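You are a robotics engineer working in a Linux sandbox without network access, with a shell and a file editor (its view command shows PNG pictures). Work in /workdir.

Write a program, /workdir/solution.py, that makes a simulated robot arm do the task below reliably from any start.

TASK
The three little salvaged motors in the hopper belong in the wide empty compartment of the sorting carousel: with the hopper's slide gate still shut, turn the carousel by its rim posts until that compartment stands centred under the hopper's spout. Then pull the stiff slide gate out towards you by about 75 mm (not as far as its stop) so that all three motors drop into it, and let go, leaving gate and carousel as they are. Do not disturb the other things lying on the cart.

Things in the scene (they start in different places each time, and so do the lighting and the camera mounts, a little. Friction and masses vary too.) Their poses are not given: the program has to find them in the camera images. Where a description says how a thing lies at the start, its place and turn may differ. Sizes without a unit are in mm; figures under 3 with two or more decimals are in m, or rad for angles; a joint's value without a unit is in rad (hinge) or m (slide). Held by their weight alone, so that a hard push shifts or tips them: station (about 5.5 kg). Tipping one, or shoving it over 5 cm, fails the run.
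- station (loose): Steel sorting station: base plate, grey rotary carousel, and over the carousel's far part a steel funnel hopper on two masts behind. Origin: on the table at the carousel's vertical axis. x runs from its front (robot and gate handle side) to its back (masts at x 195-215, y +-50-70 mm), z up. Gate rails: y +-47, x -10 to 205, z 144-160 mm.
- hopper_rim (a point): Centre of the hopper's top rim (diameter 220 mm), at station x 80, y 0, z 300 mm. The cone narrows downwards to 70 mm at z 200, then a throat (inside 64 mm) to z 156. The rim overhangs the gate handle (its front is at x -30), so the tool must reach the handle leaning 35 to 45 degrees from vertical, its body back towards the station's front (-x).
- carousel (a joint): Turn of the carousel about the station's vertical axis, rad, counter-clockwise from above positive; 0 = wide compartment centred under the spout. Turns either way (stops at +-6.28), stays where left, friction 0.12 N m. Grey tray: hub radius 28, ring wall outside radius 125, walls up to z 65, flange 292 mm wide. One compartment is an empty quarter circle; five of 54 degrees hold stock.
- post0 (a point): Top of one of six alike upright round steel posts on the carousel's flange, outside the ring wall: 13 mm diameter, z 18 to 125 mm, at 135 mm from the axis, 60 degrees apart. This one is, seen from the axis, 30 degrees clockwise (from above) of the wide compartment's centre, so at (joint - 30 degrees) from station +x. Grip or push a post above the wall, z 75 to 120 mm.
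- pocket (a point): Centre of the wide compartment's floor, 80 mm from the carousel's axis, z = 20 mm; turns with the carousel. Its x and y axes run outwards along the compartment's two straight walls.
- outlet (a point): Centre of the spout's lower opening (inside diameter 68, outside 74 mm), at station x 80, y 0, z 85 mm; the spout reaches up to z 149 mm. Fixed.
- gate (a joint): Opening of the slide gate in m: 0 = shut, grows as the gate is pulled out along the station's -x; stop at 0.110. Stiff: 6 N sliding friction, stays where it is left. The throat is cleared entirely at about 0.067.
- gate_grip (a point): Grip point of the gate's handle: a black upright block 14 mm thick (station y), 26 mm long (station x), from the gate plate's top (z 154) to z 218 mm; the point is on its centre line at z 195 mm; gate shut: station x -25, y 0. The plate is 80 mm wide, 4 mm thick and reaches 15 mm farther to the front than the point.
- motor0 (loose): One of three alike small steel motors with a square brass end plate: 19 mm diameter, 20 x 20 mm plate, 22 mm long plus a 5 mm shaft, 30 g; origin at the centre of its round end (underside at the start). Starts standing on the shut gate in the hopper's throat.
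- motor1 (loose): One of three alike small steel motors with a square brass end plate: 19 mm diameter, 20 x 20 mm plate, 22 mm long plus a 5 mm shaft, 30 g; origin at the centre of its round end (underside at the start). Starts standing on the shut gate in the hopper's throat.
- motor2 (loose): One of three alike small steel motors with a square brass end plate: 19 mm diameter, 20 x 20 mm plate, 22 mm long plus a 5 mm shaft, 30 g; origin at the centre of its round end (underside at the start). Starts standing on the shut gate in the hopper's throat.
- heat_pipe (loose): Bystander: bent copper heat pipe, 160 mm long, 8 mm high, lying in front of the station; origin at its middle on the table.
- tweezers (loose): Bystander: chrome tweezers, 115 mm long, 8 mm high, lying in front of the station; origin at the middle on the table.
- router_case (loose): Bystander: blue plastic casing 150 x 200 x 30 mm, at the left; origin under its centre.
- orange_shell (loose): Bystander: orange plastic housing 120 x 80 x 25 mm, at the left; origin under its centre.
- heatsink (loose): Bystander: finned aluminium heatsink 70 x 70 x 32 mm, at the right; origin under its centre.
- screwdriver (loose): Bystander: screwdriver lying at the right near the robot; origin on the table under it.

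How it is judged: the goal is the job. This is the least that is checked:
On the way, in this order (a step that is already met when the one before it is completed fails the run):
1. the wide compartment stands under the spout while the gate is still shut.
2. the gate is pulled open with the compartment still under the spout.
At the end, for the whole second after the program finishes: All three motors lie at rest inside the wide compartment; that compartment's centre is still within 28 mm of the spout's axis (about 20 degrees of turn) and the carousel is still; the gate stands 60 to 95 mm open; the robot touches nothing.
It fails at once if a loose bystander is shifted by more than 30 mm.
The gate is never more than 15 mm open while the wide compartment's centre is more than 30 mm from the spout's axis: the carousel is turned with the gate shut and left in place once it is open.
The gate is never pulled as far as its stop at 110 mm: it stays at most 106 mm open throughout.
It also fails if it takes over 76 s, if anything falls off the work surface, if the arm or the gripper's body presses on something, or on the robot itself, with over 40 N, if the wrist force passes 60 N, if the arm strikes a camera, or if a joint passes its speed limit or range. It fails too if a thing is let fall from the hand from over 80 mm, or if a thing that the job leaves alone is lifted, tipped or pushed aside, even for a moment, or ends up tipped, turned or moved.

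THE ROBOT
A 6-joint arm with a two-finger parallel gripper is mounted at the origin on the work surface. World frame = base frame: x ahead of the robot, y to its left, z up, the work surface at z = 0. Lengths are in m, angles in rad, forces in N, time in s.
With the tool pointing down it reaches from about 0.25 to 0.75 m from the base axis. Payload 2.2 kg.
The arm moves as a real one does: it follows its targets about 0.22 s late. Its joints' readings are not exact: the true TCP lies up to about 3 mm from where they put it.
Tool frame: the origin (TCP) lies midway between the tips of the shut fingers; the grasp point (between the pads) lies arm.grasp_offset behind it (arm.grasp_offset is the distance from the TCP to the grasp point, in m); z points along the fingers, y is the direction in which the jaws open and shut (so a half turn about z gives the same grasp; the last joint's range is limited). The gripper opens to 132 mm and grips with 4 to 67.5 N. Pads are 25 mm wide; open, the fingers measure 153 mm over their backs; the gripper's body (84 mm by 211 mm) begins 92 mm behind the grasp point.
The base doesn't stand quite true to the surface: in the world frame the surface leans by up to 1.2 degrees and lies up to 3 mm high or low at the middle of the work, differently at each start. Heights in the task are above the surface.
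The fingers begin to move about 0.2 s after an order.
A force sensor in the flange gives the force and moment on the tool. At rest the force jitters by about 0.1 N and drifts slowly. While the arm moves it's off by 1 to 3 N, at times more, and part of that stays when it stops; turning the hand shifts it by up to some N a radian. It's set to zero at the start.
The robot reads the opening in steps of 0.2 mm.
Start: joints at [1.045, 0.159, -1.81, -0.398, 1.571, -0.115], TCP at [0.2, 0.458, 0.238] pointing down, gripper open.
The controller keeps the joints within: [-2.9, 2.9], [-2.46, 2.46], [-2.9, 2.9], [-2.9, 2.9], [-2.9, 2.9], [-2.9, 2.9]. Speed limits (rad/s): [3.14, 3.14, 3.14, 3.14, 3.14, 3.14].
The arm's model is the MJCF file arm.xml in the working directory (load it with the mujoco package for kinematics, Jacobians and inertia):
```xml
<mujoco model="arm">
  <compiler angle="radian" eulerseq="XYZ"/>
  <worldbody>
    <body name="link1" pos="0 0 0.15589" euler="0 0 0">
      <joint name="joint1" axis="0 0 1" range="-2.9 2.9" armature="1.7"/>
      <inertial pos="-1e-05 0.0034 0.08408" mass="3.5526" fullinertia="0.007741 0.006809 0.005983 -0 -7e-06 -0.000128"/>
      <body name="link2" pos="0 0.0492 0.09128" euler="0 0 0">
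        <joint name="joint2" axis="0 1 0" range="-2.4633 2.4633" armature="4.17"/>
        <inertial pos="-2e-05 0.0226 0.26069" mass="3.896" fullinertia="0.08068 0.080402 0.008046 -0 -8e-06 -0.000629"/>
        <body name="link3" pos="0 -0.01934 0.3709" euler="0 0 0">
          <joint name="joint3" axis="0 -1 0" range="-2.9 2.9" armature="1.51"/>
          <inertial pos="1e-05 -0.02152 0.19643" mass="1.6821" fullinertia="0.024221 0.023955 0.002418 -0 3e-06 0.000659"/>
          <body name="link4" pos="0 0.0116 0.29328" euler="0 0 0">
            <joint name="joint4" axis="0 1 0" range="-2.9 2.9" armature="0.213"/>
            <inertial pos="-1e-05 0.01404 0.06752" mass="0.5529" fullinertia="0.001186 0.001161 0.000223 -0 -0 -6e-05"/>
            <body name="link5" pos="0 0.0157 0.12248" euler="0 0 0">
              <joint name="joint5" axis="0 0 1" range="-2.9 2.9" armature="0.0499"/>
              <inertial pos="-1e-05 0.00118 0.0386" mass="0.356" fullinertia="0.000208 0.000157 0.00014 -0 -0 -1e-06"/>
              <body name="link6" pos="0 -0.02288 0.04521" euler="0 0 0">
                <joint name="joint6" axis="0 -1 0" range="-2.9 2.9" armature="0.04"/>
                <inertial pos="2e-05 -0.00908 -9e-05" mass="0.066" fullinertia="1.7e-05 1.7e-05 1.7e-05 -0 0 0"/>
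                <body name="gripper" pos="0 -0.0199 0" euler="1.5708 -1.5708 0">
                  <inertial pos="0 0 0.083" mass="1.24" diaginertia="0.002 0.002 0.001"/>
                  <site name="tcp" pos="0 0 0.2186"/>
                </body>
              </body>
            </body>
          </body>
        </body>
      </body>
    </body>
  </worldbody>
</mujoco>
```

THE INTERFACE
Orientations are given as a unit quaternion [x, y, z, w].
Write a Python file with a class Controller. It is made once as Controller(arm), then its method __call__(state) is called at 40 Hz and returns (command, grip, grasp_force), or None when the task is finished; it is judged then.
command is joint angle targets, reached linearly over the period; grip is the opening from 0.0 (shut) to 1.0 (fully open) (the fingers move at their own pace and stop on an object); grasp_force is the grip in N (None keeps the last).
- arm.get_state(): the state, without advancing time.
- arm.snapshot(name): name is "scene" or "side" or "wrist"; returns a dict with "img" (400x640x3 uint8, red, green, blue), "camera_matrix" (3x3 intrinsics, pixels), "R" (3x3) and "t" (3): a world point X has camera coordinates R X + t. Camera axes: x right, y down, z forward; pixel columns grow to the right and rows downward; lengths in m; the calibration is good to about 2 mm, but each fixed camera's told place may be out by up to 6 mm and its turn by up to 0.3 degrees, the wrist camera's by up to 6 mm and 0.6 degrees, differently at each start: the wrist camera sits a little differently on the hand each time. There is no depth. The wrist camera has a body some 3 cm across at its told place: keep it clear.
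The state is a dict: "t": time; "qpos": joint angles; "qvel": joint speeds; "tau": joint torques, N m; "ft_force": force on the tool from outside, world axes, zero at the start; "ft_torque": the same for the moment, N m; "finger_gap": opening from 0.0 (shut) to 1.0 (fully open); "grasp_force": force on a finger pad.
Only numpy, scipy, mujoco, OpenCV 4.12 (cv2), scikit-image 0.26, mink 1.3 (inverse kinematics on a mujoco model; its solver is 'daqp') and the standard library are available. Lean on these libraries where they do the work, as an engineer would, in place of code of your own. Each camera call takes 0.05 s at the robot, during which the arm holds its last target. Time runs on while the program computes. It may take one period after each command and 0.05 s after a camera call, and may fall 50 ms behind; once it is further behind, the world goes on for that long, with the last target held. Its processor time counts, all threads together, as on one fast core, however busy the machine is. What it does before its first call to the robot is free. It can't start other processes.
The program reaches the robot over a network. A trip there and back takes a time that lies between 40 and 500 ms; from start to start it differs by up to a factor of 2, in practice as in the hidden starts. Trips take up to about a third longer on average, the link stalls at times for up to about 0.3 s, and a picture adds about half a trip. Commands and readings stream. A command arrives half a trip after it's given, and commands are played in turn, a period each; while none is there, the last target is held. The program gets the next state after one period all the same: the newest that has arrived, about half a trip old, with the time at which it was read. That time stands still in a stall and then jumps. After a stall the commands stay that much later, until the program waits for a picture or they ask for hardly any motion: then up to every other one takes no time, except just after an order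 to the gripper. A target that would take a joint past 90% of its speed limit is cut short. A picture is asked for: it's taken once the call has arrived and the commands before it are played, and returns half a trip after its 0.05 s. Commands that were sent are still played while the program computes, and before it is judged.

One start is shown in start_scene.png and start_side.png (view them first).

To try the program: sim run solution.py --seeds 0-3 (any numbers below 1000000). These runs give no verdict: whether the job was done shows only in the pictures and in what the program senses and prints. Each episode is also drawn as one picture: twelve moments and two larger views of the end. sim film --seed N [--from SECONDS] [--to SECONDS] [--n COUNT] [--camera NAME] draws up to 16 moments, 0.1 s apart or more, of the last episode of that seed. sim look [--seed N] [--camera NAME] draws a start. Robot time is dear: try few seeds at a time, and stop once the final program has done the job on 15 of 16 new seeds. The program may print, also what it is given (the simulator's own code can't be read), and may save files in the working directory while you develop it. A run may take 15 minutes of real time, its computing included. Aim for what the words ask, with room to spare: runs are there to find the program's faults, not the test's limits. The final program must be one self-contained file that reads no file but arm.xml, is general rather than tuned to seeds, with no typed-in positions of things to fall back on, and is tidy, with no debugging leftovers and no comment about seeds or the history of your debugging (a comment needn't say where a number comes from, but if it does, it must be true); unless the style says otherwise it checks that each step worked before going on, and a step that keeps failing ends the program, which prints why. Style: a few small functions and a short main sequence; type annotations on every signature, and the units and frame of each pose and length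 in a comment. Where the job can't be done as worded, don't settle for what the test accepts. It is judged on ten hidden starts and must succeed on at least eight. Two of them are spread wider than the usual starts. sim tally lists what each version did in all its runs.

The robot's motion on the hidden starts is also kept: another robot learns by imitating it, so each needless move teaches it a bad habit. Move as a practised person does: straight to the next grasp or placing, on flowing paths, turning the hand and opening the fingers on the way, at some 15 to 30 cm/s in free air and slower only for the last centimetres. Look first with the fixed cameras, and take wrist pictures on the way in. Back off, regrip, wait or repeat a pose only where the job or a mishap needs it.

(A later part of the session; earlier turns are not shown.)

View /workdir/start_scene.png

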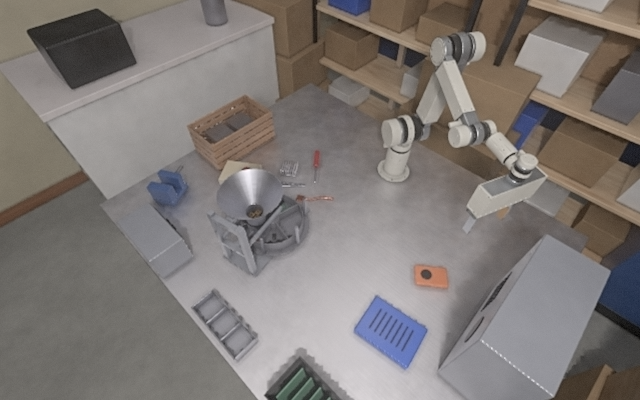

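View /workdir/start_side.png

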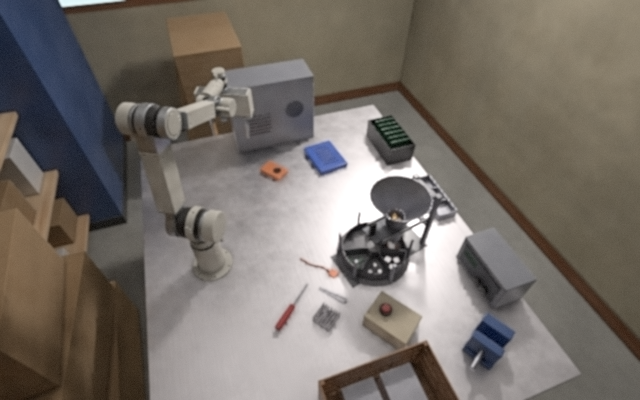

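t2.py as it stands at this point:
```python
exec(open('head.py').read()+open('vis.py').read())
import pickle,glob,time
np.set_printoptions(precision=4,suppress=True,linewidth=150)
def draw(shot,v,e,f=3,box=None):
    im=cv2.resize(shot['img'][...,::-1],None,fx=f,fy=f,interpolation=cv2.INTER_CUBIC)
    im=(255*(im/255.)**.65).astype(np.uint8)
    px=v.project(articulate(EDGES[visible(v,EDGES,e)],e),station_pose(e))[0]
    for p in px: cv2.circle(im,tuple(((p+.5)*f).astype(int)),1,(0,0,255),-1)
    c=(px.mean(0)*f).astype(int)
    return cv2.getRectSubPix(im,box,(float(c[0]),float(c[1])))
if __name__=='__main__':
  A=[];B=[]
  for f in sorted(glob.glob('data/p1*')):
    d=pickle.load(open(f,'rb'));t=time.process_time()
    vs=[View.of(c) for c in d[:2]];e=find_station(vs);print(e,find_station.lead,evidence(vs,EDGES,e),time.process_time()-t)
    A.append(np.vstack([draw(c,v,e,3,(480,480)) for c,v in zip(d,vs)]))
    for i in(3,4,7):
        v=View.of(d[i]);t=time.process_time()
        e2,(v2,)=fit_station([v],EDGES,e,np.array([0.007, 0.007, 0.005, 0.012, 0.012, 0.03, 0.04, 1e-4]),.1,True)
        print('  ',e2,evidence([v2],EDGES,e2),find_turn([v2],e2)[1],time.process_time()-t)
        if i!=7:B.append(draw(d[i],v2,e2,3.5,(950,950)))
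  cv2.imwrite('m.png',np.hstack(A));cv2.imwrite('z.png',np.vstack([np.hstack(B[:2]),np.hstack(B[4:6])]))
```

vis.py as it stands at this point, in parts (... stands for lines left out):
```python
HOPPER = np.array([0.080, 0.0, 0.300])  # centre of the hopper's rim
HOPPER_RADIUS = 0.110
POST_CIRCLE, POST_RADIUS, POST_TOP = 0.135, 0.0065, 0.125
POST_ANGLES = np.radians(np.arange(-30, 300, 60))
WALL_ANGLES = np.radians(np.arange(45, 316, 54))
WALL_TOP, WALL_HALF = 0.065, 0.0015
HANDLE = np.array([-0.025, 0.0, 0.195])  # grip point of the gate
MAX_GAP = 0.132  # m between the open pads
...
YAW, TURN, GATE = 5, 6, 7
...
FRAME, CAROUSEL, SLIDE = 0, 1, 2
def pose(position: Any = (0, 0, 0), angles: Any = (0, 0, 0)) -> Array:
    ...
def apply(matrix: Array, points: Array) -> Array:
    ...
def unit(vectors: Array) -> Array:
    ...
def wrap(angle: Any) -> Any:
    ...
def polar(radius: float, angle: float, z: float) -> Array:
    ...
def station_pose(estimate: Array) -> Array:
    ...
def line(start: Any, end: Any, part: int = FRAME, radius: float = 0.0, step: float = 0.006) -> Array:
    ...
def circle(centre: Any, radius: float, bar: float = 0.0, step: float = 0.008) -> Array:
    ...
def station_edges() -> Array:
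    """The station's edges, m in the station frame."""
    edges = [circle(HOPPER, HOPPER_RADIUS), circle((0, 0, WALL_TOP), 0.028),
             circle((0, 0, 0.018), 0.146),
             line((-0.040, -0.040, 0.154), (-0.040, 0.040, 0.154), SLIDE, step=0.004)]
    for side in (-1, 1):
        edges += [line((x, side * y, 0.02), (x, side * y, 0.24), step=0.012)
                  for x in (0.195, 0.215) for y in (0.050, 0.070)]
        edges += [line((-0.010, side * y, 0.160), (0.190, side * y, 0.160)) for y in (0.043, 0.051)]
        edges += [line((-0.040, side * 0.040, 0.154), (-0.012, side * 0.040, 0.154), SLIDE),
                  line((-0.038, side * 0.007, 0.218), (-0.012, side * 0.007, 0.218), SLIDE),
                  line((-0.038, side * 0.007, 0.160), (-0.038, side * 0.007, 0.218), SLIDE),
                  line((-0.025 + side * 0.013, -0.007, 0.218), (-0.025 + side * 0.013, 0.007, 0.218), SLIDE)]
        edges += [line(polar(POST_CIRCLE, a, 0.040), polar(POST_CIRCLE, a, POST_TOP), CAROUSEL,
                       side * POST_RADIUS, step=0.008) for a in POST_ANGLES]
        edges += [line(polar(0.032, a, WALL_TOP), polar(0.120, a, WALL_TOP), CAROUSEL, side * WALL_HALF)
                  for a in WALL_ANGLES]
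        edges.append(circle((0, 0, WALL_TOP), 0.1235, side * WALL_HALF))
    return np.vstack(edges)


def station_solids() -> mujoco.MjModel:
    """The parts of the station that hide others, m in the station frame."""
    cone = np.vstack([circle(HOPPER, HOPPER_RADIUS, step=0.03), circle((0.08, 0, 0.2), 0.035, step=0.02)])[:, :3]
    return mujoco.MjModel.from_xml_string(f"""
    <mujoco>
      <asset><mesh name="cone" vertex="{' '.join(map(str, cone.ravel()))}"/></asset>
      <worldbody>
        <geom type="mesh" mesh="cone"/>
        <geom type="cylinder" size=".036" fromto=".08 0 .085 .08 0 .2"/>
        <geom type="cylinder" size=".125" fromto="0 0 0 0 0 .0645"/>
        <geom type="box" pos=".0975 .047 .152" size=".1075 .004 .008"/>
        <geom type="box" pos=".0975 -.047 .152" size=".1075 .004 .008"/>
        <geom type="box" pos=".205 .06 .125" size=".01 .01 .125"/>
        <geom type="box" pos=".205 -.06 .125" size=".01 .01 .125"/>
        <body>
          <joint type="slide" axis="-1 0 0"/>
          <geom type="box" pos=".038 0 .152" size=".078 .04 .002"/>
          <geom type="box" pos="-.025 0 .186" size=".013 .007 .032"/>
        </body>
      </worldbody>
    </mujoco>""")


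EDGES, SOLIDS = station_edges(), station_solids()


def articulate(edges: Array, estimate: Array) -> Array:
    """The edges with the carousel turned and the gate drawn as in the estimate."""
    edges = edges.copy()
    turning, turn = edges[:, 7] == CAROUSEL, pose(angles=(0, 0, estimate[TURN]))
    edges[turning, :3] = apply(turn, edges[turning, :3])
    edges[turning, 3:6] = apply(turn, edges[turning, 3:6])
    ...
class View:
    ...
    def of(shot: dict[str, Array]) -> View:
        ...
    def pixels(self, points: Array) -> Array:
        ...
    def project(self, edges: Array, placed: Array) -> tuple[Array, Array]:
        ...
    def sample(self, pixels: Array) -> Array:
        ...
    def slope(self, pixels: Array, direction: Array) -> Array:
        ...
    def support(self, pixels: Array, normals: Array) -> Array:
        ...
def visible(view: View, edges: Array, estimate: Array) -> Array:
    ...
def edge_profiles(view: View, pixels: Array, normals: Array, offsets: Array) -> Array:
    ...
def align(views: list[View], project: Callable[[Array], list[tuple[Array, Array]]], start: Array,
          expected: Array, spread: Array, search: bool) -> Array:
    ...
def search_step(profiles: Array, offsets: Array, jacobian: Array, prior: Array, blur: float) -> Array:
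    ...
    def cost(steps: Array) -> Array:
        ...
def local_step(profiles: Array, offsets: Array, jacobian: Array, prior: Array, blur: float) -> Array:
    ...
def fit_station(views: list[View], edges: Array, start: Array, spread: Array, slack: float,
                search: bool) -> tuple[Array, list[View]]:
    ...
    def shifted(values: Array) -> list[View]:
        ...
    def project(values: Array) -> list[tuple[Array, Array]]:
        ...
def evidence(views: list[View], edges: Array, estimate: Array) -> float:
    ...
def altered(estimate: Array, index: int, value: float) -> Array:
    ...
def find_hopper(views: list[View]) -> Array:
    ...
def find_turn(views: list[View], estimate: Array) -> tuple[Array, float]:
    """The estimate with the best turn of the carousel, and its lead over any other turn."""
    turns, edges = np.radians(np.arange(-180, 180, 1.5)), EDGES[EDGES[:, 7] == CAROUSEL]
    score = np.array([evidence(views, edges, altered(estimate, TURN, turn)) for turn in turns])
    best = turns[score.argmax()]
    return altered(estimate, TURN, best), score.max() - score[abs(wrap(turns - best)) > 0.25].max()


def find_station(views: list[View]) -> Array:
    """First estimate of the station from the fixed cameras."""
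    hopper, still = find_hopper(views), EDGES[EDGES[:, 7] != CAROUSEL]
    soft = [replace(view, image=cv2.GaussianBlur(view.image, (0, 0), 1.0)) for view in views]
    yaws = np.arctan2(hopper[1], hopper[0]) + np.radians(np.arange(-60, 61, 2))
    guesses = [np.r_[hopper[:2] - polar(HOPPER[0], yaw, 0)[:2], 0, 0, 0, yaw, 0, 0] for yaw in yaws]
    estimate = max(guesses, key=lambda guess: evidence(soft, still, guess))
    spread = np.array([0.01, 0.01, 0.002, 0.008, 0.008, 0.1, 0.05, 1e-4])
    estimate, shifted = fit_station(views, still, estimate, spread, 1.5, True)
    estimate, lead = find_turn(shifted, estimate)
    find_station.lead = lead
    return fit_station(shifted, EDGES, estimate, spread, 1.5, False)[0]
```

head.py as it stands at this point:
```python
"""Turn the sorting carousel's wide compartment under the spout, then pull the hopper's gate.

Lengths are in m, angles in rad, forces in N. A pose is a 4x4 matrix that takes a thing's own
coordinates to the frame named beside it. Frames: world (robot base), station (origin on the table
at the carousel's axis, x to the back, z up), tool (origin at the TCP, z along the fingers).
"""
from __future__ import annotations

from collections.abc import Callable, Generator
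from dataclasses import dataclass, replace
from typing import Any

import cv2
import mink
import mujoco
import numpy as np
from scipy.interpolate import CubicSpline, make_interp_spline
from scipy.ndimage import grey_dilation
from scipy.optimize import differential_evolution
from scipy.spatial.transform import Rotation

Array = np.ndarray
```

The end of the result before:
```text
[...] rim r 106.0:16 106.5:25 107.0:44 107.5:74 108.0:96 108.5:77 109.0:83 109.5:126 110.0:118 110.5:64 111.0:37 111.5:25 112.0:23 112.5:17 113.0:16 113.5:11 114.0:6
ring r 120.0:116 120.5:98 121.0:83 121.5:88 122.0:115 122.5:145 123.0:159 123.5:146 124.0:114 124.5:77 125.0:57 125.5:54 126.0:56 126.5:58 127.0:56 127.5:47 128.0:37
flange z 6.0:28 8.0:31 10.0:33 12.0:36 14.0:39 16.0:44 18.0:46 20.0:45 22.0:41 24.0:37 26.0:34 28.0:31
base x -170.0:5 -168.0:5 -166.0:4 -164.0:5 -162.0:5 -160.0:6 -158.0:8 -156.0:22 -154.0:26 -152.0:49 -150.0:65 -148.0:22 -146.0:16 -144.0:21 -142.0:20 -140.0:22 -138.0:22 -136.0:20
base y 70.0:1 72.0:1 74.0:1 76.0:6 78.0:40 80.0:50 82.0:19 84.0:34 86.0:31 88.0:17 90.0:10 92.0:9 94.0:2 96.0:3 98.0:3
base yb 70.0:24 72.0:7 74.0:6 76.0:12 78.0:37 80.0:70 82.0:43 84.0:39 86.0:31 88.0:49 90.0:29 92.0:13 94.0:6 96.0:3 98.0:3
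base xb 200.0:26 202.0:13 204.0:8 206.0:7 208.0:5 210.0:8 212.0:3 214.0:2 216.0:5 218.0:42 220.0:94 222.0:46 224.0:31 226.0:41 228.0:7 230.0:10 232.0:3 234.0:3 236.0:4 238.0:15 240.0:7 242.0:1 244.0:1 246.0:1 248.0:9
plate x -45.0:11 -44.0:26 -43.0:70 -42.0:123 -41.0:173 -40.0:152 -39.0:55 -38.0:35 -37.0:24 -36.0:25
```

```bash
cd /workdir; python - <<'E'
s=open('vis.py').read()
s=s.replace("edges = [circle(HOPPER, HOPPER_RADIUS), circle((0, 0, WALL_TOP), 0.028),\n             circle((0, 0, 0.018), 0.146),",
"edges = [circle(HOPPER, HOPPER_RADIUS), circle((0, 0, WALL_TOP), 0.028), circle((0, 0, 0.018), 0.146),\n             *(line((x, -0.08, 0.008), (x, 0.08, 0.008), step=0.01) for x in (-0.150, 0.220)),")
s=s.replace("0.1235, side","0.123, side").replace("(x, side * y, 0.24)","(x, side * y, 0.27)").replace('.125" size=".01 .01 .125"','.14" size=".01 .01 .14"')
s=s.replace("        edges.append(circle((0, 0, WALL_TOP), 0.123, side * WALL_HALF))","        edges += [circle((0, 0, WALL_TOP), 0.123, side * WALL_HALF),\n                  line((-0.150, side * 0.08, 0.008), (0.220, side * 0.08, 0.008), step=0.01)]")
s=s.replace('''        <geom type="cylinder" size=".125"''','''        <geom type="cylinder" size=".146" fromto="0 0 .01 0 0 .018"/>
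        <geom type="cylinder" size=".125"''')
open('vis.py','w').write(s)
E
cat > t4.py <<'E'
from t2 import *
m=mujoco.MjModel.from_xml_path('arm.xml');D=mujoco.MjData(m)
still=EDGES[EDGES[:,7]!=CAROUSEL];sp=np.array([0.007, 0.007, 0.005, 0.012, 0.012, 0.03, 0.04, 1e-4])
out=[]
for f in sorted(glob.glob('data/p1*')):
    d=pickle.load(open(f,'rb'))
    vs=[View.of(c) for c in d[:2]];e=find_station(vs);print(e,find_station.lead)
    W=[View.of(d[i]) for i in(3,4,7)];es=[]
    for v in W:
        e2,_=fit_station([v],still,e,sp,.1,True);e2,l=find_turn([v],e2);e2,_=fit_station([v],EDGES,e2,sp,.1,False);es.append(e2)
    from scipy.optimize import least_squares
    pts=EDGES[::10,:3]
    def res(x):
        r=[(apply(pose(x[6:9],x[9:12])@v.extrinsics@station_pose(x[:6]),pts)-apply(v.extrinsics@station_pose(e2),pts)).ravel()/.0007/np.sqrt(len(pts))*2 for v,e2 in zip(W,es)]
        return np.r_[np.concatenate(r),x[6:9]/.003,x[9:]/.005,(x[:3]-e[:3])/.003]
    r=least_squares(res,np.r_[e[:6],np.zeros(6)]);print('  ',r.x,r.cost)
    D.qpos[:]=d[2]['q'];mujoco.mj_forward(m,D);H=np.eye(4);H[:3,:3]=D.site_xmat[0].reshape(3,3);H[:3,3]=D.site_xpos[0]
    v=View.of(d[2]);out.append((v,pose(r.x[6:9],r.x[9:])@v.extrinsics@H))
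# hand-picked pad corners (inner face): tip top, tip bottom, root bottom, root top
C=[[(572,74),(586,180),(440,365),(419,228)],[(549,568),(562,672),(407,850),(383,713)],[(580,1068),(591,1172),(445,1348),(427,1212)],[(567,1549),(579,1657),(425,1835),(403,1693)]]
for k,((v,T),c) in enumerate(zip(out,C)):
    c=np.array(c)*1872/1848;c[:,1]-=504*k;c=c/3.6-.5+[40,210]
    Ti=np.linalg.inv(T);r=np.c_[c,np.ones(4)]@np.linalg.inv(v.intrinsics).T@Ti[:3,:3].T;o=Ti[:3,3]
    print((o+r*((-.066-o[1])/r[:,1])[:,None])[:,[0,2]].ravel()*1000)
E
OMP_NUM_THREADS=1 python t4.py
```

```text
[ 0.5317  0.0263 -0.0001  0.0134  0.0014 -0.2968  1.96   -0.    ] 0.12240055203437805
   [ 0.5323  0.0223  0.0006  0.0091  0.0063 -0.2974  0.0037  0.0011 -0.001  -0.0031 -0.0093  0.0022] 21.53889806023524
[ 0.5515  0.1755 -0.0008 -0.0043  0.0147  0.2637  1.4866 -0.    ] 0.04092669486999512
   [ 0.5506  0.1781 -0.002  -0.0024  0.0193  0.2589 -0.0023 -0.0001  0.0011 -0.0054 -0.0035 -0.0005] 19.96979431322786
[ 0.567  -0.0394 -0.0014  0.0156  0.0014 -0.2399  1.5675 -0.    ] 0.09590485692024231
   [ 0.5673 -0.0442 -0.0033  0.013  -0.0006 -0.2611  0.0042  0.0015  0.0012 -0.0017 -0.0013  0.0023] 9.237248179486517
[ 0.5693 -0.0678 -0.0002  0.0055 -0.0086  0.0581  1.754   0.    ] 0.11434343457221985
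   [ 0.5679 -0.0698 -0.0007  0.0067 -0.0163  0.0411  0.0021 -0.0026 -0.0004 -0.0062 -0.006   0.0017] 11.97726891854081
[ 10.1366  -3.6753 -12.6142  -1.6648 -13.3734 -61.4096   8.4351 -62.023 ]
[ 10.5837  -5.0515 -11.367   -3.9698 -11.9072 -63.0156  10.0165 -63.9315]
[ 11.7491  -8.0854  -9.7179  -7.5187  -9.5389 -65.661   11.3815 -65.5337]
[ 10.6954  -4.5849 -11.7619  -3.7321 -11.8954 -63.9992  10.1517 -64.5801]
```

```bash
cd /workdir; cat >> vis.py <<'E'


def pad_edges() -> Array:
    """Outline of the open gripper's rubber pads as the wrist camera sees it, m in the tool frame."""
    edges = []
    for side in (-1, 1):
        face, back = side * MAX_GAP / 2, side * (MAX_GAP / 2 + 0.003)
        corners = [(0.011, face, -0.004), (-0.011, face, -0.004), (-0.011, face, -0.064), (-0.011, back, -0.064),
                   (0.011, back, -0.064), (0.011, back, -0.004)]
        edges += [line(a, b, step=0.0015) for a, b in zip(corners, corners[1:])]
    return np.vstack(edges)


def calibrate_wrist(view: View, tool: Array) -> Array:
    """Pose of the told camera frame in the true one, from the open pads; `tool` is the world pose of the tool."""
    warmth = view.image[..., :1] - view.image[..., 2:]
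    view, pads = replace(view, image=np.repeat(warmth, 3, 2)), pad_edges()

    def project(error: Array) -> list[tuple[Array, Array]]:
        return [replace(view, extrinsics=pose(error[:3], error[3:]) @ view.extrinsics).project(pads, tool)]

    error = align([view], project, np.zeros(6), np.zeros(6), np.repeat([0.003, 0.004], 3), True)
    return pose(error[:3], error[3:])
E
cat > t5.py <<'E'
from t2 import *
m=mujoco.MjModel.from_xml_path('arm.xml');D=mujoco.MjData(m);ims=[]
for f in sorted(glob.glob('data/p1*')):
    d=pickle.load(open(f,'rb'))
    D.qpos[:]=d[2]['q'];mujoco.mj_forward(m,D);H=np.eye(4);H[:3,:3]=D.site_xmat[0].reshape(3,3);H[:3,3]=D.site_xpos[0]
    v=View.of(d[2]);t=time.process_time();C=calibrate_wrist(v,H);print(C[:3,3],Rotation.from_matrix(C[:3,:3]).as_rotvec(),time.process_time()-t)
    p=replace(v,extrinsics=C@v.extrinsics).project(pad_edges(),H)[0]
    im=cv2.resize(d[2]['img'][210:330,100:500,::-1],None,fx=4,fy=4,interpolation=cv2.INTER_CUBIC)
    for u in p: cv2.circle(im,tuple(((u-[100,210]+.5)*4).astype(int)),1,(0,255,0),-1)
    ims.append(im)
    vs=[View.of(c) for c in d[:2]];e=find_station(vs);print(e);still=EDGES[EDGES[:,7]!=CAROUSEL];sp=np.array([0.007, 0.007, 0.005, 0.012, 0.012, 0.03, 0.04, 1e-4])
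    for i in(3,4,7):
        v=View.of(d[i]);v.extrinsics=C@v.extrinsics
        e2,_=fit_station([v],still,e,sp,.1,True);e2,l=find_turn([v],e2);e2,_=fit_station([v],EDGES,e2,sp,.1,False)
        print('  ',e2,apply(station_pose(e2),HANDLE),evidence([v],EDGES,e2),l)
cv2.imwrite('z.png',np.vstack(ims))
E
OMP_NUM_THREADS=1 python t5.py
```

View /workdir/z.png

```text
[0.0021 0.0015 0.001 ] [-0.0008 -0.0005 -0.0007] 0.05614032200000002
[ 0.5317  0.0263 -0.0001  0.0134  0.0014 -0.2968  1.96   -0.    ]
   [ 0.534   0.0248  0.0027  0.0179 -0.0062 -0.2985  1.9583  0.    ] [0.5089 0.0287 0.1976] 0.5474589467048645 0.22051000595092773
   [ 0.5308  0.025   0.0019  0.0213  0.0115 -0.2987  1.9571  0.    ] [0.5092 0.0282 0.1973] 0.5715908408164978 0.22301018238067627
   [ 0.5299  0.0232  0.0028  0.0126  0.015  -0.298   1.9583  0.    ] [0.5089 0.0281 0.1983] 0.5657098889350891 0.15434718132019043
[-0.0022  0.0018  0.0015] [ 0.0008 -0.0053 -0.0036] 0.05431619099999985
[ 0.5515  0.1755 -0.0008 -0.0043  0.0147  0.2637  1.4866 -0.    ]
   [ 0.5494  0.1781 -0.0013  0.0035  0.0223  0.2584  1.484   0.    ] [0.5296 0.171  0.1942] 0.5571801662445068 0.21775779128074646
   [ 0.5493  0.1769 -0.0031 -0.0042  0.03    0.2562  1.4874 -0.    ] [0.5309 0.1714 0.1925] 0.5944205522537231 0.1941264569759369
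   [ 0.5512  0.1768 -0.0027 -0.0125  0.0197  0.2522  1.4896  0.    ] [0.5309 0.173  0.1928] 0.549894392490387 0.0827183723449707
[0.0008 0.0021 0.0029] [-0.0002  0.0033  0.0014] 0.047317298000000285
[ 0.567  -0.0394 -0.0014  0.0156  0.0014 -0.2399  1.5675 -0.    ]
   [ 0.5663 -0.0446 -0.0015  0.0177 -0.0059 -0.2644  1.5741  0.    ] [ 0.541  -0.0416  0.1934] 0.5691121816635132 0.26109862327575684
   [ 0.5664 -0.0456 -0.0024  0.017   0.0012 -0.2578  1.566   0.    ] [ 0.5425 -0.0425  0.1927] 0.49684470891952515 0.1574544906616211
   [ 0.5677 -0.0456 -0.002   0.0143  0.0063 -0.2611  1.5719 -0.    ] [ 0.5448 -0.042   0.1933] 0.5233599543571472 0.11940193176269531
[ 0.0006 -0.0016 -0.001 ] [-0.0004 -0.0013 -0.0005] 0.052239129999999356
[ 0.5693 -0.0678 -0.0002  0.0055 -0.0086  0.0581  1.754   0.    ]
   [ 0.5678 -0.0682 -0.002   0.0172 -0.0206  0.0394  1.7625  0.    ] [ 0.5388 -0.0725  0.1924] 0.5624155402183533 0.15868324041366577
   [ 0.5659 -0.0693 -0.0025  0.0111 -0.0107  0.0439  1.757   0.0001] [ 0.5388 -0.0725  0.1922] 0.5887467861175537 0.2452135980129242
   [ 0.5664 -0.0704 -0.0018  0.0044 -0.0055  0.0364  1.7686  0.    ] [ 0.5403 -0.0722  0.193 ] 0.6234477162361145 0.13401445746421814
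```

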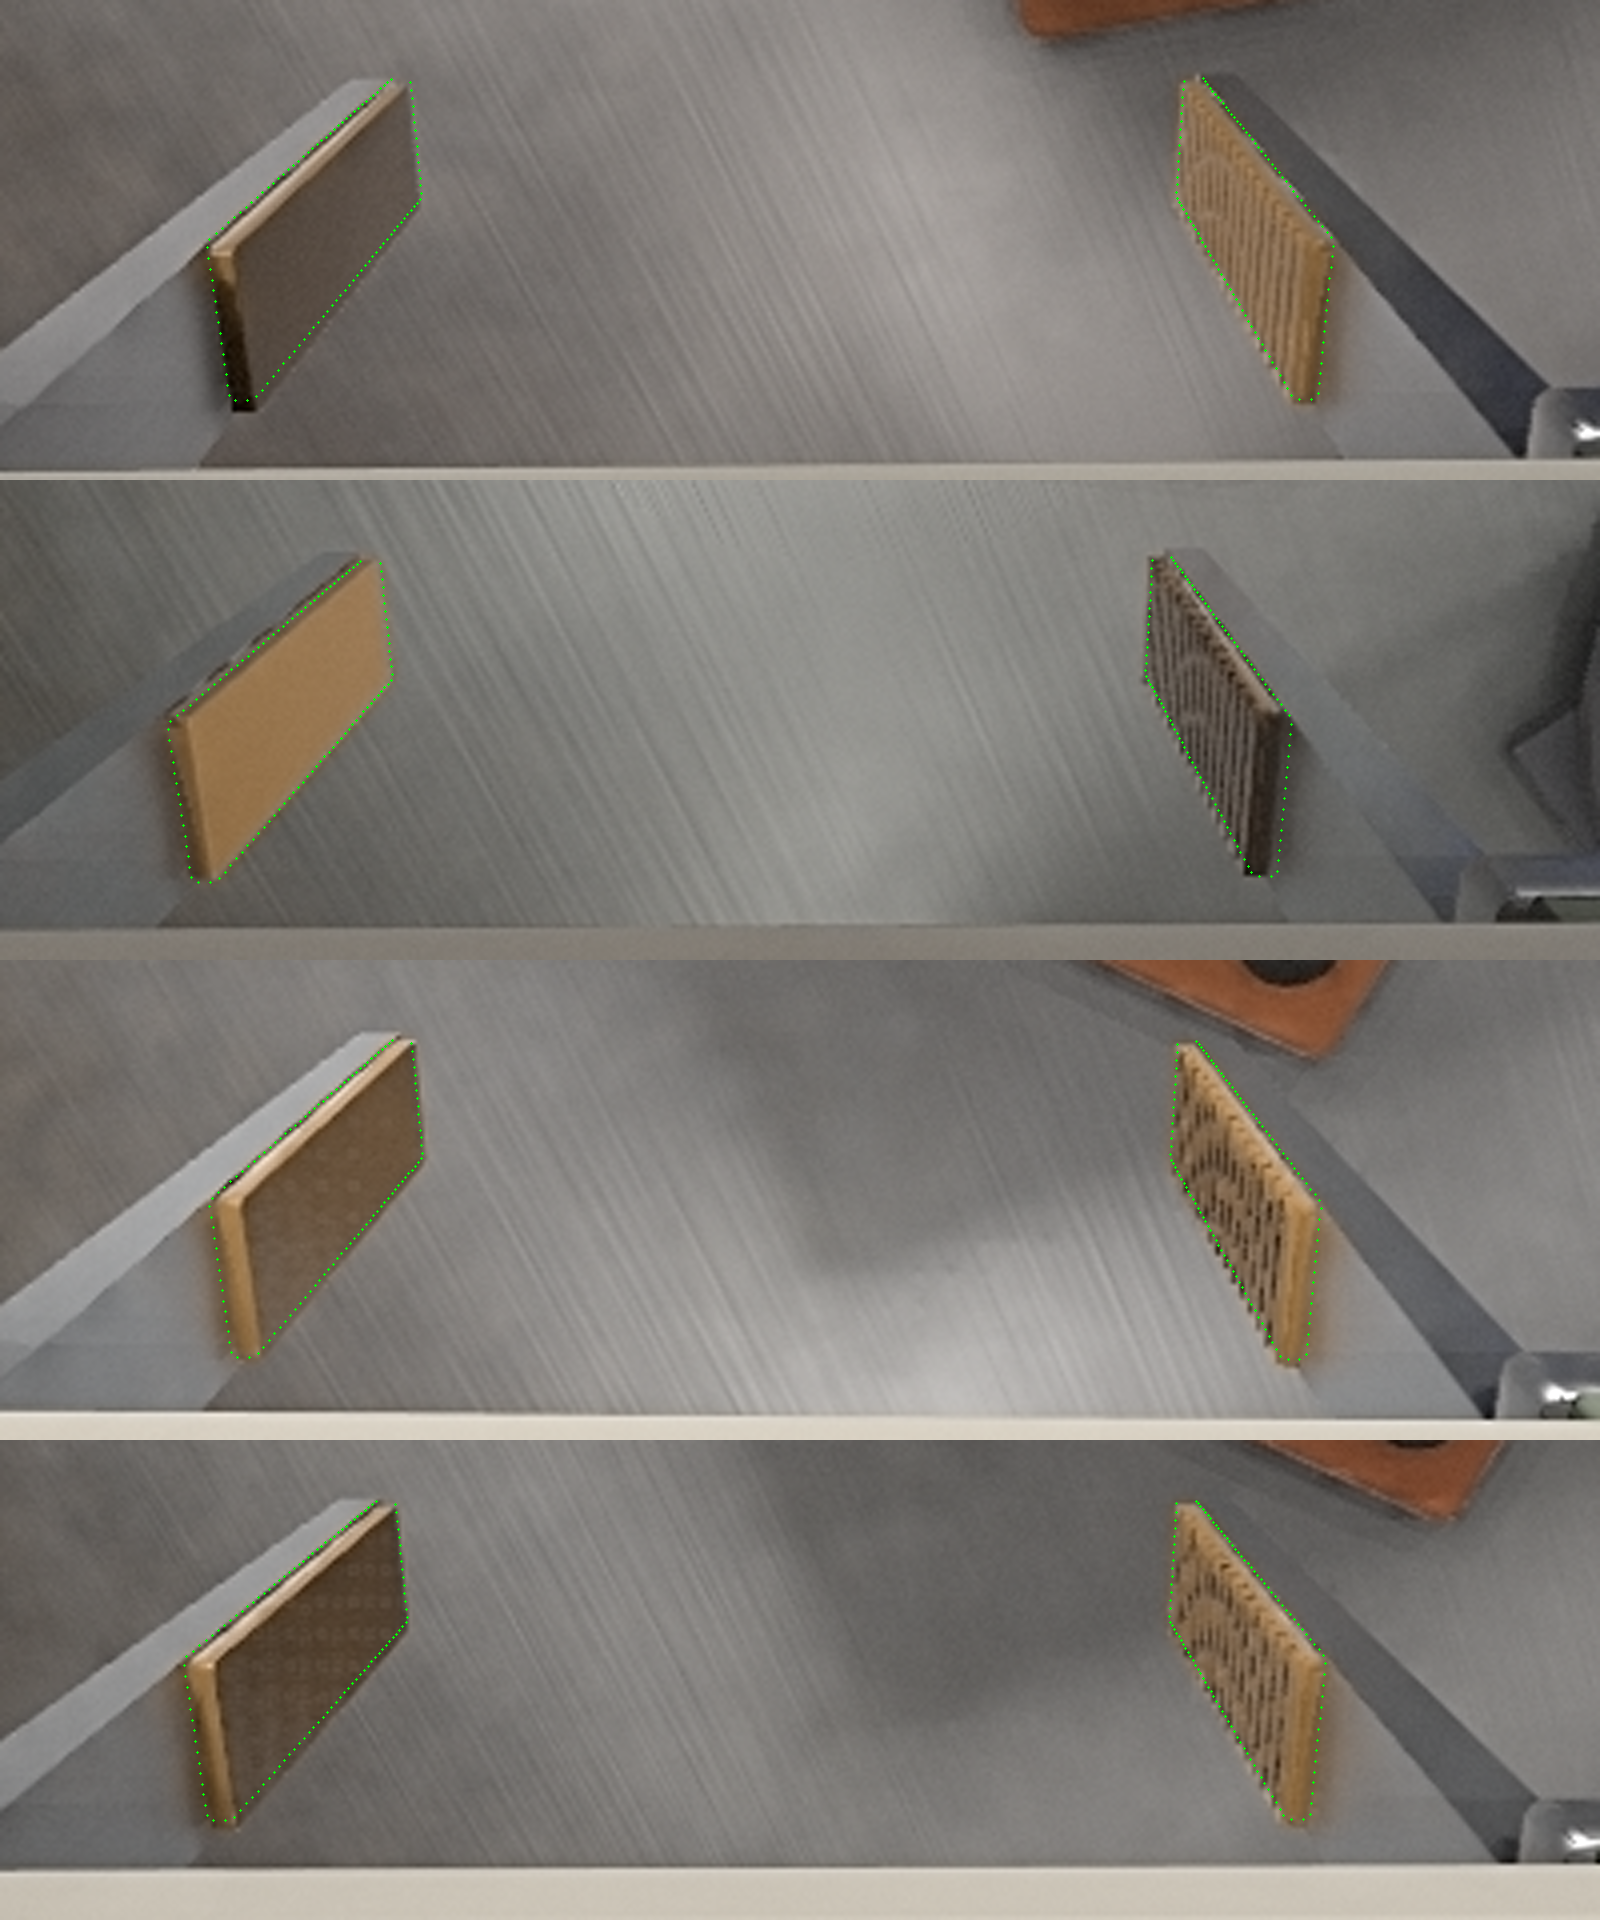

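```bash
cd /workdir; python - <<'E'
s=open('vis.py').read()
s=s.replace('''    estimate, lead = find_turn(shifted, estimate)
    find_station.lead = lead
    return fit_station(shifted, EDGES, estimate, spread, 1.5, False)[0]''','''    return fit_station(shifted, EDGES, find_turn(shifted, estimate)[0], spread, 1.5, False)[0]''')
s=s.replace("hopper, still = find_hopper(views), EDGES[EDGES[:, 7] != CAROUSEL]","hopper = find_hopper(views)").replace("soft, still, guess","soft, UNTURNING, guess").replace("views, still, estimate","views, UNTURNING, estimate")
s=s.replace("EDGES, SOLIDS = station_edges(), station_solids()\n","EDGES, SOLIDS = station_edges(), station_solids()\nTURNING, UNTURNING = EDGES[EDGES[:, 7] == CAROUSEL], EDGES[EDGES[:, 7] != CAROUSEL]\n")
s=s.replace("turns, edges = np.radians(np.arange(-180, 180, 1.5)), EDGES[EDGES[:, 7] == CAROUSEL]","turns = np.radians(np.arange(-180, 180, 1.5))").replace("evidence(views, edges, altered","evidence(views, TURNING, altered")
s=s.replace("-0.064","-0.0645")
s+='''

def mask_gripper(view: View, tool: Array, gap: float) -> None:
    """Mark what the gripper covers in a wrist view; `tool` is its world pose, `gap` its opening (m)."""
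    covered = np.zeros(view.free.shape, np.uint8)
    fingers = [product((-0.015, 0.015), (side * (gap / 2 - 0.002), side * (gap / 2 + 0.016)), (-0.11, 0.003))
               for side in (-1, 1)]
    for box in (*fingers, product((-0.042, 0.016), (-0.105, 0.105), (-0.11, -0.10))):  # m, tool frame
        corners = view.pixels(apply(view.extrinsics @ tool, np.array(list(box))))
        cv2.fillConvexPoly(covered, cv2.convexHull(corners.astype(np.int32)), 1)
    view.free = covered == 0


def refine_station(view: View, estimate: Array, gate_spread: float) -> tuple[Array, float]:
    """Estimate from a wrist view and the lead of its turn; `gate_spread` (m) is the doubt about the gate."""
    spread = np.array([0.007, 0.007, 0.005, 0.012, 0.012, 0.03, 0.04, gate_spread])
    estimate, lead = find_turn([view], fit_station([view], UNTURNING, estimate, spread, 0.1, True)[0])
    return fit_station([view], EDGES, estimate, spread, 0.1, False)[0], lead


def brass_share(view: View, estimate: Array) -> float:
    """Share of the hopper's throat, seen from above, that has the colour of the motors' brass plates."""
    mouth = circle((HOPPER[0], 0, 0.200), 0.032)  # m, station frame
    inside = np.zeros(view.free.shape, np.uint8)
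    cv2.fillConvexPoly(inside, view.project(mouth, station_pose(estimate))[0].round().astype(np.int32), 1)
    red, green, blue = view.image[inside > 0].T
    return float(np.mean((red - blue > 0.3) & (green - blue > 0.15)))
'''
open('vis.py','w').write(s)
s=open('head.py').read().replace("from typing","from itertools import product\nfrom typing").replace("CubicSpline, make_interp_spline","BSpline, CubicSpline");open('head.py','w').write(s)
E
cat > mot.py <<'E'


# ---------------------------------------------------------------- hand poses and paths
# A stance places the hand facing the carousel's axis with the jaws level. Station frame: azimuth of
# the grasp point (rad, pi = front), its distance from the axis (m), its height (m), and the tool's
# lean from vertical with its body away from the axis (rad).

PERIOD = 0.025  # s
FREE_SPEED, TURN_SPEED, NEAR_SPEED, PULL_SPEED = 0.30, 0.20, 0.12, 0.08  # m/s, peak
READY_GAP = 0.045  # m between the pads on the way to a post or the handle
POST_GRIP, GATE_GRIP = 5.0, 20.0  # N
GATE_LEAN = np.radians(37)
PULL = 0.075  # m
GATE_TOLERANCE = 0.008  # m
TURN_TOLERANCE = np.radians(6)
FORCE_LIMIT = 35.0  # N
TRIES = 3


def post_stance(azimuth: float, lift: float = 0.0) -> Array:
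    """Stance `lift` m above the grip on a post; leans more at the sides, where the hopper is nearer."""
    lean = np.radians(12 + 13 * ((azimuth - np.pi) / (np.pi / 2)) ** 2)
    return np.array([azimuth, POST_CIRCLE, 0.100 + lift, lean])


def gate_stance(opening: float, back: float = 0.0) -> Array:
    """Stance on the handle at this opening (m), drawn `back` m along the tool."""
    return np.array([np.pi, opening - HANDLE[0] + back * np.sin(GATE_LEAN),
                     HANDLE[2] + back * np.cos(GATE_LEAN), GATE_LEAN])


def look_stance(azimuth: float) -> Array:
    """Stance on the way to a post at this azimuth from which the wrist camera sees the whole carousel."""
    return np.array([np.pi + np.clip(azimuth - np.pi, -0.5, 0.5), POST_CIRCLE, 0.230, np.radians(24)])


def plan_stroke(turn: float) -> tuple[float, float]:
    """First and last azimuth (rad, station frame) of the post that undoes the turn nearest the front."""
    strokes = [(end + wrap(turn), end) for end in POST_ANGLES % (2 * np.pi)]
    return min(strokes, key=lambda stroke: max(abs(azimuth - np.pi) for azimuth in stroke))


def tool_pose(stance: Array, estimate: Array, grasp_offset: float) -> Array:
    """World pose of the tool at a stance; `grasp_offset` is in m."""
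    azimuth, radius, height, lean = stance
    grasp = pose(polar(radius, azimuth, height), (np.pi, -lean, azimuth - np.pi))
    return station_pose(estimate) @ grasp @ pose((0, 0, grasp_offset))


def rounded(corners: list[Array]) -> Array:
    """Points along a path that starts and ends on the given corners and rounds the others."""
    degree = min(2, len(corners) - 1)
    knots = np.r_[np.zeros(degree), np.linspace(0, 1, len(corners) - degree + 1), np.ones(degree)]
    return BSpline(knots, np.array(corners), degree)(np.linspace(0, 1, 20))


class Kinematics:
    def __init__(self) -> None:
        self.arm = mink.Configuration(mujoco.MjModel.from_xml_path("arm.xml"))
        self.task = mink.FrameTask("tcp", "site", position_cost=1.0, orientation_cost=0.3)

    def forward(self, joints: Array) -> Array:
        """World pose of the tool."""
        self.arm.update(joints)
        return self.arm.get_transform_frame_to_world("tcp", "site").as_matrix()

    def inverse(self, tool: Array, near: Array) -> Array:
        """Joint angles near the given ones for a world pose of the tool."""
        self.arm.update(near)
        self.task.set_target(mink.SE3.from_matrix(tool))
        for _ in range(100):
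            if np.linalg.norm(self.task.compute_error(self.arm)) < 5e-5:
                return self.arm.q
            step = mink.solve_ik(self.arm, [self.task], 1.0, "daqp", damping=1e-5)
            self.arm.integrate_inplace(step, min(1.0, 0.2 / (abs(step).max() + 1e-9)))
        raise Failure(f"the hand cannot reach {tool[:3, 3].round(3)}")

    def timed(self, path: Array, speed: float) -> Array:
        """One joint target per period along a joint path, easing in and out, at up to `speed` m/s."""
        tips = np.array([self.forward(joints)[:3, 3] for joints in path])
        seconds = np.maximum(np.linalg.norm(np.diff(tips, axis=0), axis=1) / speed,
                             abs(np.diff(path, axis=0)).max(1) / 1.6)  # joints at up to 1.6 rad/s
        clock = np.r_[0, np.cumsum(seconds + 1e-6)]
        phase = np.linspace(0, 1, round((clock[-1] + 0.45) / PERIOD))
        ramp = np.minimum(1, np.minimum(phase, 1 - phase) / min(0.5, 0.45 / (clock[-1] + 0.45)))
        progress = np.cumsum(np.sin(ramp * np.pi / 2) ** 2)
        return CubicSpline(clock, path)(clock[-1] * progress / progress[-1])


# ---------------------------------------------------------------- the job

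class Failure(Exception):
    """The job cannot go on."""


Command = tuple[Array, float, float]
Steps = Generator[Command, None, Any]


class Controller:
    def __init__(self, arm: Any) -> None:
        self.arm, self.kinematics, self.steps = arm, Kinematics(), self.job()
        self.state: dict[str, Any] = {}
        self.joints = np.zeros(6)  # last target
        self.stance = np.zeros(4)  # last stance
        self.gap, self.grip = MAX_GAP, POST_GRIP  # m, N
        self.station = np.zeros(8)  # estimate
        self.correction = np.eye(4)  # pose of the told wrist camera in the true one
        self.mount = np.eye(4)  # pose of the tool in the true wrist camera

    def __call__(self, state: dict[str, Any]) -> Command | None:
        self.state = state
        try:
            return next(self.steps, None)
        except Failure as failure:
            print(f"Stopped: {failure}")
            return None

    def job(self) -> Steps:
        self.survey()
        yield from self.approach()
        yield from self.align_carousel()
        yield from self.open_gate()
        self.check_hopper()

    def survey(self) -> None:
        """Find the station with the fixed cameras and calibrate the wrist camera, before moving."""
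        self.joints = np.array(self.state["qpos"])
        *fixed, wrist = (View.of(self.arm.snapshot(name)) for name in ("scene", "side", "wrist"))
        self.station = find_station(fixed)
        if evidence(fixed, EDGES, self.station) < 0.12:
            raise Failure("the fixed cameras do not show the station")
        tool = self.kinematics.forward(self.joints)
        self.correction = calibrate_wrist(wrist, tool)
        self.mount = self.correction @ wrist.extrinsics @ tool

    def approach(self) -> Steps:
        """Swing in above the carousel and measure it with the wrist camera."""
        self.gap, self.stance = READY_GAP, look_stance(plan_stroke(self.station[TURN])[0])
        goal = self.kinematics.inverse(self.tool(self.stance), self.joints)
        yield from self.play(np.linspace(self.joints, goal, 20), FREE_SPEED)
        yield from self.look()

    def align_carousel(self) -> Steps:
        """Turn the wide compartment under the spout; ends in front of the gate's handle."""
        for _ in range(TRIES):
            way = []
            if abs(wrap(self.station[TURN])) > TURN_TOLERANCE:
                way = yield from self.stroke()
            yield from self.move([*way, gate_stance(0, back=0.05)], FREE_SPEED)
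            yield from self.look()
            if abs(wrap(self.station[TURN])) <= TURN_TOLERANCE:
                return
        raise Failure(f"the carousel stays {np.degrees(wrap(self.station[TURN])):.0f} degrees off")

    def stroke(self) -> Steps:
        """Take a post, lead it round and let go. Returns the stances that lift the fingers off it."""
        first, last = plan_stroke(self.station[TURN])
        yield from self.move([post_stance(first, lift) for lift in (0.085, 0.030, 0)], FREE_SPEED * 0.8)
        if (yield from self.grasp(2 * POST_RADIUS, POST_GRIP)):
            yield from self.move([post_stance(a) for a in np.linspace(first, last, 12)], TURN_SPEED)
        yield from self.release()
        return [post_stance(self.stance[0], lift) for lift in (0.030, 0.085)]

    def open_gate(self) -> Steps:
        """Pull the gate out, let go and lift the hand off."""
        for _ in range(TRIES):
            yield from self.move([gate_stance(self.station[GATE])], NEAR_SPEED)
            if (yield from self.grasp(0.014, GATE_GRIP)):
                yield from self.move([gate_stance(PULL)], PULL_SPEED)
                self.station[GATE] = PULL
            yield from self.release()
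            yield from self.move([self.stance + [0, 0, 0.055, np.radians(-7)]], FREE_SPEED)
            yield from self.look(gate_spread=0.012)
            if abs(self.station[GATE] - PULL) <= GATE_TOLERANCE:
                return
        raise Failure(f"the gate stays {1000 * self.station[GATE]:.0f} mm open")

    def check_hopper(self) -> None:
        if brass_share(View.of(self.arm.snapshot("scene")), self.station) > 0.04:
            raise Failure("the gate is open, but a motor is still in the hopper's throat")
        print(f"Done: carousel {np.degrees(wrap(self.station[TURN])):.1f} degrees off centre, "
              f"gate {1000 * self.station[GATE]:.0f} mm open, hopper empty")

    def look(self, gate_spread: float = 1e-4) -> Steps:
        """Update the estimate from a wrist picture; `gate_spread` (m) is the doubt about the gate."""
        for _ in range(TRIES):
            yield from self.hold(0.25)
            view = View.of(self.arm.snapshot("wrist"))
            view.extrinsics = self.correction @ view.extrinsics
            mask_gripper(view, np.linalg.inv(view.extrinsics) @ self.mount, self.gap)
            estimate, lead = refine_station(view, self.station, gate_spread)
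            if lead > 0.02 and evidence([view], EDGES, estimate) > 0.3:
                self.station = estimate
                return
            yield from self.move([self.stance + [0.15, 0, 0.02, 0]], NEAR_SPEED)
        raise Failure("the wrist camera does not show the station clearly")

    def grasp(self, width: float, grip: float) -> Steps:
        """Shut the fingers with `grip` N; returns whether they hold something `width` m wide."""
        self.gap, self.grip = 0.0, grip
        yield from self.hold(2.5, lambda: self.state["grasp_force"] > 0.6 * grip and self.opening() < width + 0.003)
        return abs(self.opening() - width) < 0.004

    def release(self) -> Steps:
        yield from self.hold(0.1)
        self.gap = READY_GAP
        if not (yield from self.hold(2.5, lambda: self.opening() > 0.018)):
            raise Failure("the fingers do not open")

    def opening(self) -> float:
        """Measured distance between the pads, m."""
        return self.state["finger_gap"] * MAX_GAP

    def tool(self, stance: Array) -> Array:
        """World pose of the tool at a stance."""
        return tool_pose(stance, self.station, self.arm.grasp_offset)

    def move(self, stances: list[Array], speed: float) -> Steps:
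        """Move by way of these stances, rounding the corners, at up to `speed` m/s."""
        start = self.kinematics.inverse(self.tool(self.stance), self.joints)
        path = [start]
        for stance in rounded([self.stance, *stances])[1:]:
            path.append(self.kinematics.inverse(self.tool(stance), path[-1]))
        # A new estimate shifts the stance under the hand: take that up along the way.
        path = np.array(path) + np.outer(np.linspace(2, 0, len(path)).clip(1) - 1, self.joints - start)
        self.stance = stances[-1]
        yield from self.play(path, speed)

    def play(self, path: Array, speed: float) -> Steps:
        for self.joints in self.kinematics.timed(path, speed):
            force = np.linalg.norm(self.state["ft_force"])
            if force > FORCE_LIMIT:
                raise Failure(f"the hand meets {force:.0f} N")
            yield self.command()

    def hold(self, seconds: float, until: Callable[[], bool] = lambda: False) -> Steps:
        """Keep still for that long at most; returns whether the condition was met."""
        for _ in range(round(seconds / PERIOD)):
            if until():
                return True
            yield self.command()
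        return False

    def command(self) -> Command:
        return self.joints, self.gap / MAX_GAP, self.grip
E
cat > dbg.py <<'E'


import pickle, time, os
_Base = Controller
class _Arm:
    def __init__(s, arm, log): s.a, s.log, s.grasp_offset = arm, log, arm.grasp_offset
    def snapshot(s, n):
        c = s.a.snapshot(n); s.log['shots'].append(dict(c, name=n, st=s.a.get_state())); return c
_rs = refine_station
_LOG = dict(shots=[], ticks=[], looks=[])
def refine_station(view, e, g):
    t = time.process_time(); r = _rs(view, e, g)
    print('look', r[0].round(4).tolist(), 'lead %.3f ev %.3f cpu %.2f' % (r[1], evidence([view], EDGES, r[0]), time.process_time() - t))
    _LOG['looks'].append((len(_LOG['shots']) - 1, view.extrinsics, view.free, e.copy(), g, r[0].copy())); return r
class Controller(_Base):
    def __init__(s, arm): super().__init__(_Arm(arm, _LOG))
    def survey(s):
        super().survey(); _LOG['first'] = s.station.copy(); print('survey', s.station.round(4).tolist(), s.correction[:3, 3].round(4))
    def __call__(s, st):
        r = super().__call__(st)
        _LOG['ticks'].append((st, r))
        if r is None:
            V = [View.of(c) for c in _LOG['shots'] if c['name'] == 'scene']
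            print('brass', [round(brass_share(v, s.station), 3) for v in V], 'min q3 %.2f' % min(t[0]['qpos'][2] for t in _LOG['ticks']))
            _LOG['shots'].append(dict(s.arm.a.snapshot('side'), name='side'))
            pickle.dump(_LOG, open('/workdir/data/r_%.3f_%.3f.pkl' % tuple(_LOG['first'][:2]), 'wb'))
        return r
E
cat > build.sh <<'E'
cat head.py vis.py mot.py > solution.py; cat solution.py dbg.py > dev.py
E
sh build.sh
cat > chk.py <<'E'
from solution import *
import solution as S
np.set_printoptions(precision=3,suppress=True,linewidth=160)
class A: grasp_offset=.0115
def boxpts(lo,hi,n=(5,13,7)): return np.array(list(product(*[np.linspace(a,b,k) for a,b,k in zip(lo,hi,n)])))
body=boxpts((-.042,-.105,-.21),(.042,.105,-.1035),(5,22,12));cam=np.array([[.078,.014,-.1986]])
fing=np.vstack([boxpts((-.0125,s*.0225,-.1),(.0125,s*.034,0),(3,2,21)) for s in(1,-1)])
def cone(P):
    r=np.hypot(P[:,0]-.08,P[:,1]);q=np.c_[r,P[:,2]];a=np.array([.035,.2]);b=np.array([.11,.3])
    t=((q-a)@(b-a)/((b-a)@(b-a))).clip(0,1);return np.linalg.norm(q-a-t[:,None]*(b-a),axis=1).min()
def bx(P,c,h): return np.linalg.norm((abs(P-c)-h).clip(0),axis=1).min()
def run(x,y,yaw,turn):
    c=Controller(A());c.joints=np.array([1.045,0.159,-1.81,-0.398,1.571,-0.115]);c.station=np.array([x,y,0,0,0,yaw,turn,0.]);c.state=dict(ft_force=np.zeros(3))
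    def look(gate_spread=0):
        return;yield
    def grasp(w,g):
        c.gap=0;return True;yield
    def release():
        c.gap=READY_GAP;c.station[TURN]=0;return;yield
    c.look,c.grasp,c.release=look,grasp,release
    Q=[];res=[];Si=np.linalg.inv(station_pose(c.station))
    for g in(c.approach(),c.align_carousel(),c.open_gate()):
        for q,gap,_ in g:
            Q.append(q)
            if len(Q)%2:continue
            T=Si@c.kinematics.forward(q);F=apply(T,fing);B=apply(T,body)
            post=min(np.hypot(np.linalg.norm(F[:,:2]-polar(.135,a+c.station[TURN],0)[:2],axis=1),(F[:,2]-.125).clip(0)).min()-.0065 for a in POST_ANGLES) if gap else 1
            res.append([cone(B),cone(apply(T,cam))-.015,cone(F),post,bx(np.vstack([F,B]),[-.025-c.station[GATE],0,.186],[.013,.007,.032]) if gap else 1,cone(apply(Si,c.kinematics.arm.data.xpos[4:7]))-.045])
    Q=np.array(Q);print((x,y,yaw,turn),'clear',1000*np.min(res,0).round(3),'q3',Q[:,2].min().round(2),Q[:,2].argmin(),'q4',Q[:,3].min().round(2),'q5',Q[:,4].min().round(2),Q[:,4].max().round(2),'q6',abs(Q[:,5]).max().round(2),'v',(abs(np.diff(Q,axis=0)).max()*40).round(2),len(Q))
for a in [(.53,.02,-.3,1.95),(.55,.18,.26,1.5),(.53,0,0,1.5),(.5,0,0,1.7),(.48,0,0,1.7),(.55,.25,.7,3.1),(.55,.25,0,-3.1),(.5,-.2,-.7,-1.7),(.5,-.2,0.1,3.1),(.65,0,.4,-2.5),(.65,0,.4,.5),(.45,.3,.6,-1.9)]:
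    try: run(*a)
    except Failure as f: print(a,f)
E
python chk.py
```

```text
(0.53, 0.02, -0.3, 1.95) clear [18. 36. 48. 16. 15. 93.] q3 -2.68 374 q4 -2.09 q5 1.27 1.97 q6 1.67 v 1.66 411
(0.55, 0.18, 0.26, 1.5) clear [ 18.  43.  48.  16.  15. 101.] q3 -2.59 330 q4 -2.09 q5 1.41 1.9 q6 1.38 v 1.65 366
(0.53, 0, 0, 1.5) clear [ 18.  43.  48.  16.  15. 101.] q3 -2.76 349 q4 -2.23 q5 1.42 1.92 q6 1.5 v 1.66 389
(0.5, 0, 0, 1.7) clear [16. 40. 43. 16. 15. 98.] q3 -2.87 361 q4 -2.36 q5 1.42 1.95 q6 1.76 v 1.71 405
(0.48, 0, 0, 1.7) the hand cannot reach [0.399 0.    0.186]
(0.55, 0.25, 0.7, 3.1) clear [12. 34. 38. 16. 15. 90.] q3 -2.47 419 q4 -1.85 q5 1.12 1.99 q6 2.27 v 1.74 453
(0.55, 0.25, 0, -3.1) clear [18. 33. 48. 16. 15. 90.] q3 -2.4 185 q4 -1.84 q5 1.15 2.03 q6 2.23 v 1.72 430
(0.5, -0.2, -0.7, -1.7) clear [18. 49. 48. 16. 15. 98.] q3 -2.66 362 q4 -2.08 q5 1.19 1.68 q6 1.8 v 1.67 399
(0.5, -0.2, 0.1, 3.1) clear [ 0. 34.  0. 16.  0. 87.] q3 -2.62 259 q4 -1.79 q5 1.14 2.1 q6 2.47 v 1.83 507
(0.65, 0, 0.4, -2.5) clear [18. 33. 48. 16. 15. 90.] q3 -2.28 409 q4 -1.65 q5 1.4 2.13 q6 2.38 v 1.97 440
(0.65, 0, 0.4, 0.5) clear [ 18.  53.  48.  16.  15. 107.] q3 -2.28 311 q4 -1.65 q5 1.56 2.0 q6 0.66 v 1.64 342
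(0.45, 0.3, 0.6, -1.9) clear [18. 49. 48. 16. 15. 94.] q3 -2.72 324 q4 -2.19 q5 1.18 1.81 q6 1.69 v 1.66 363
```

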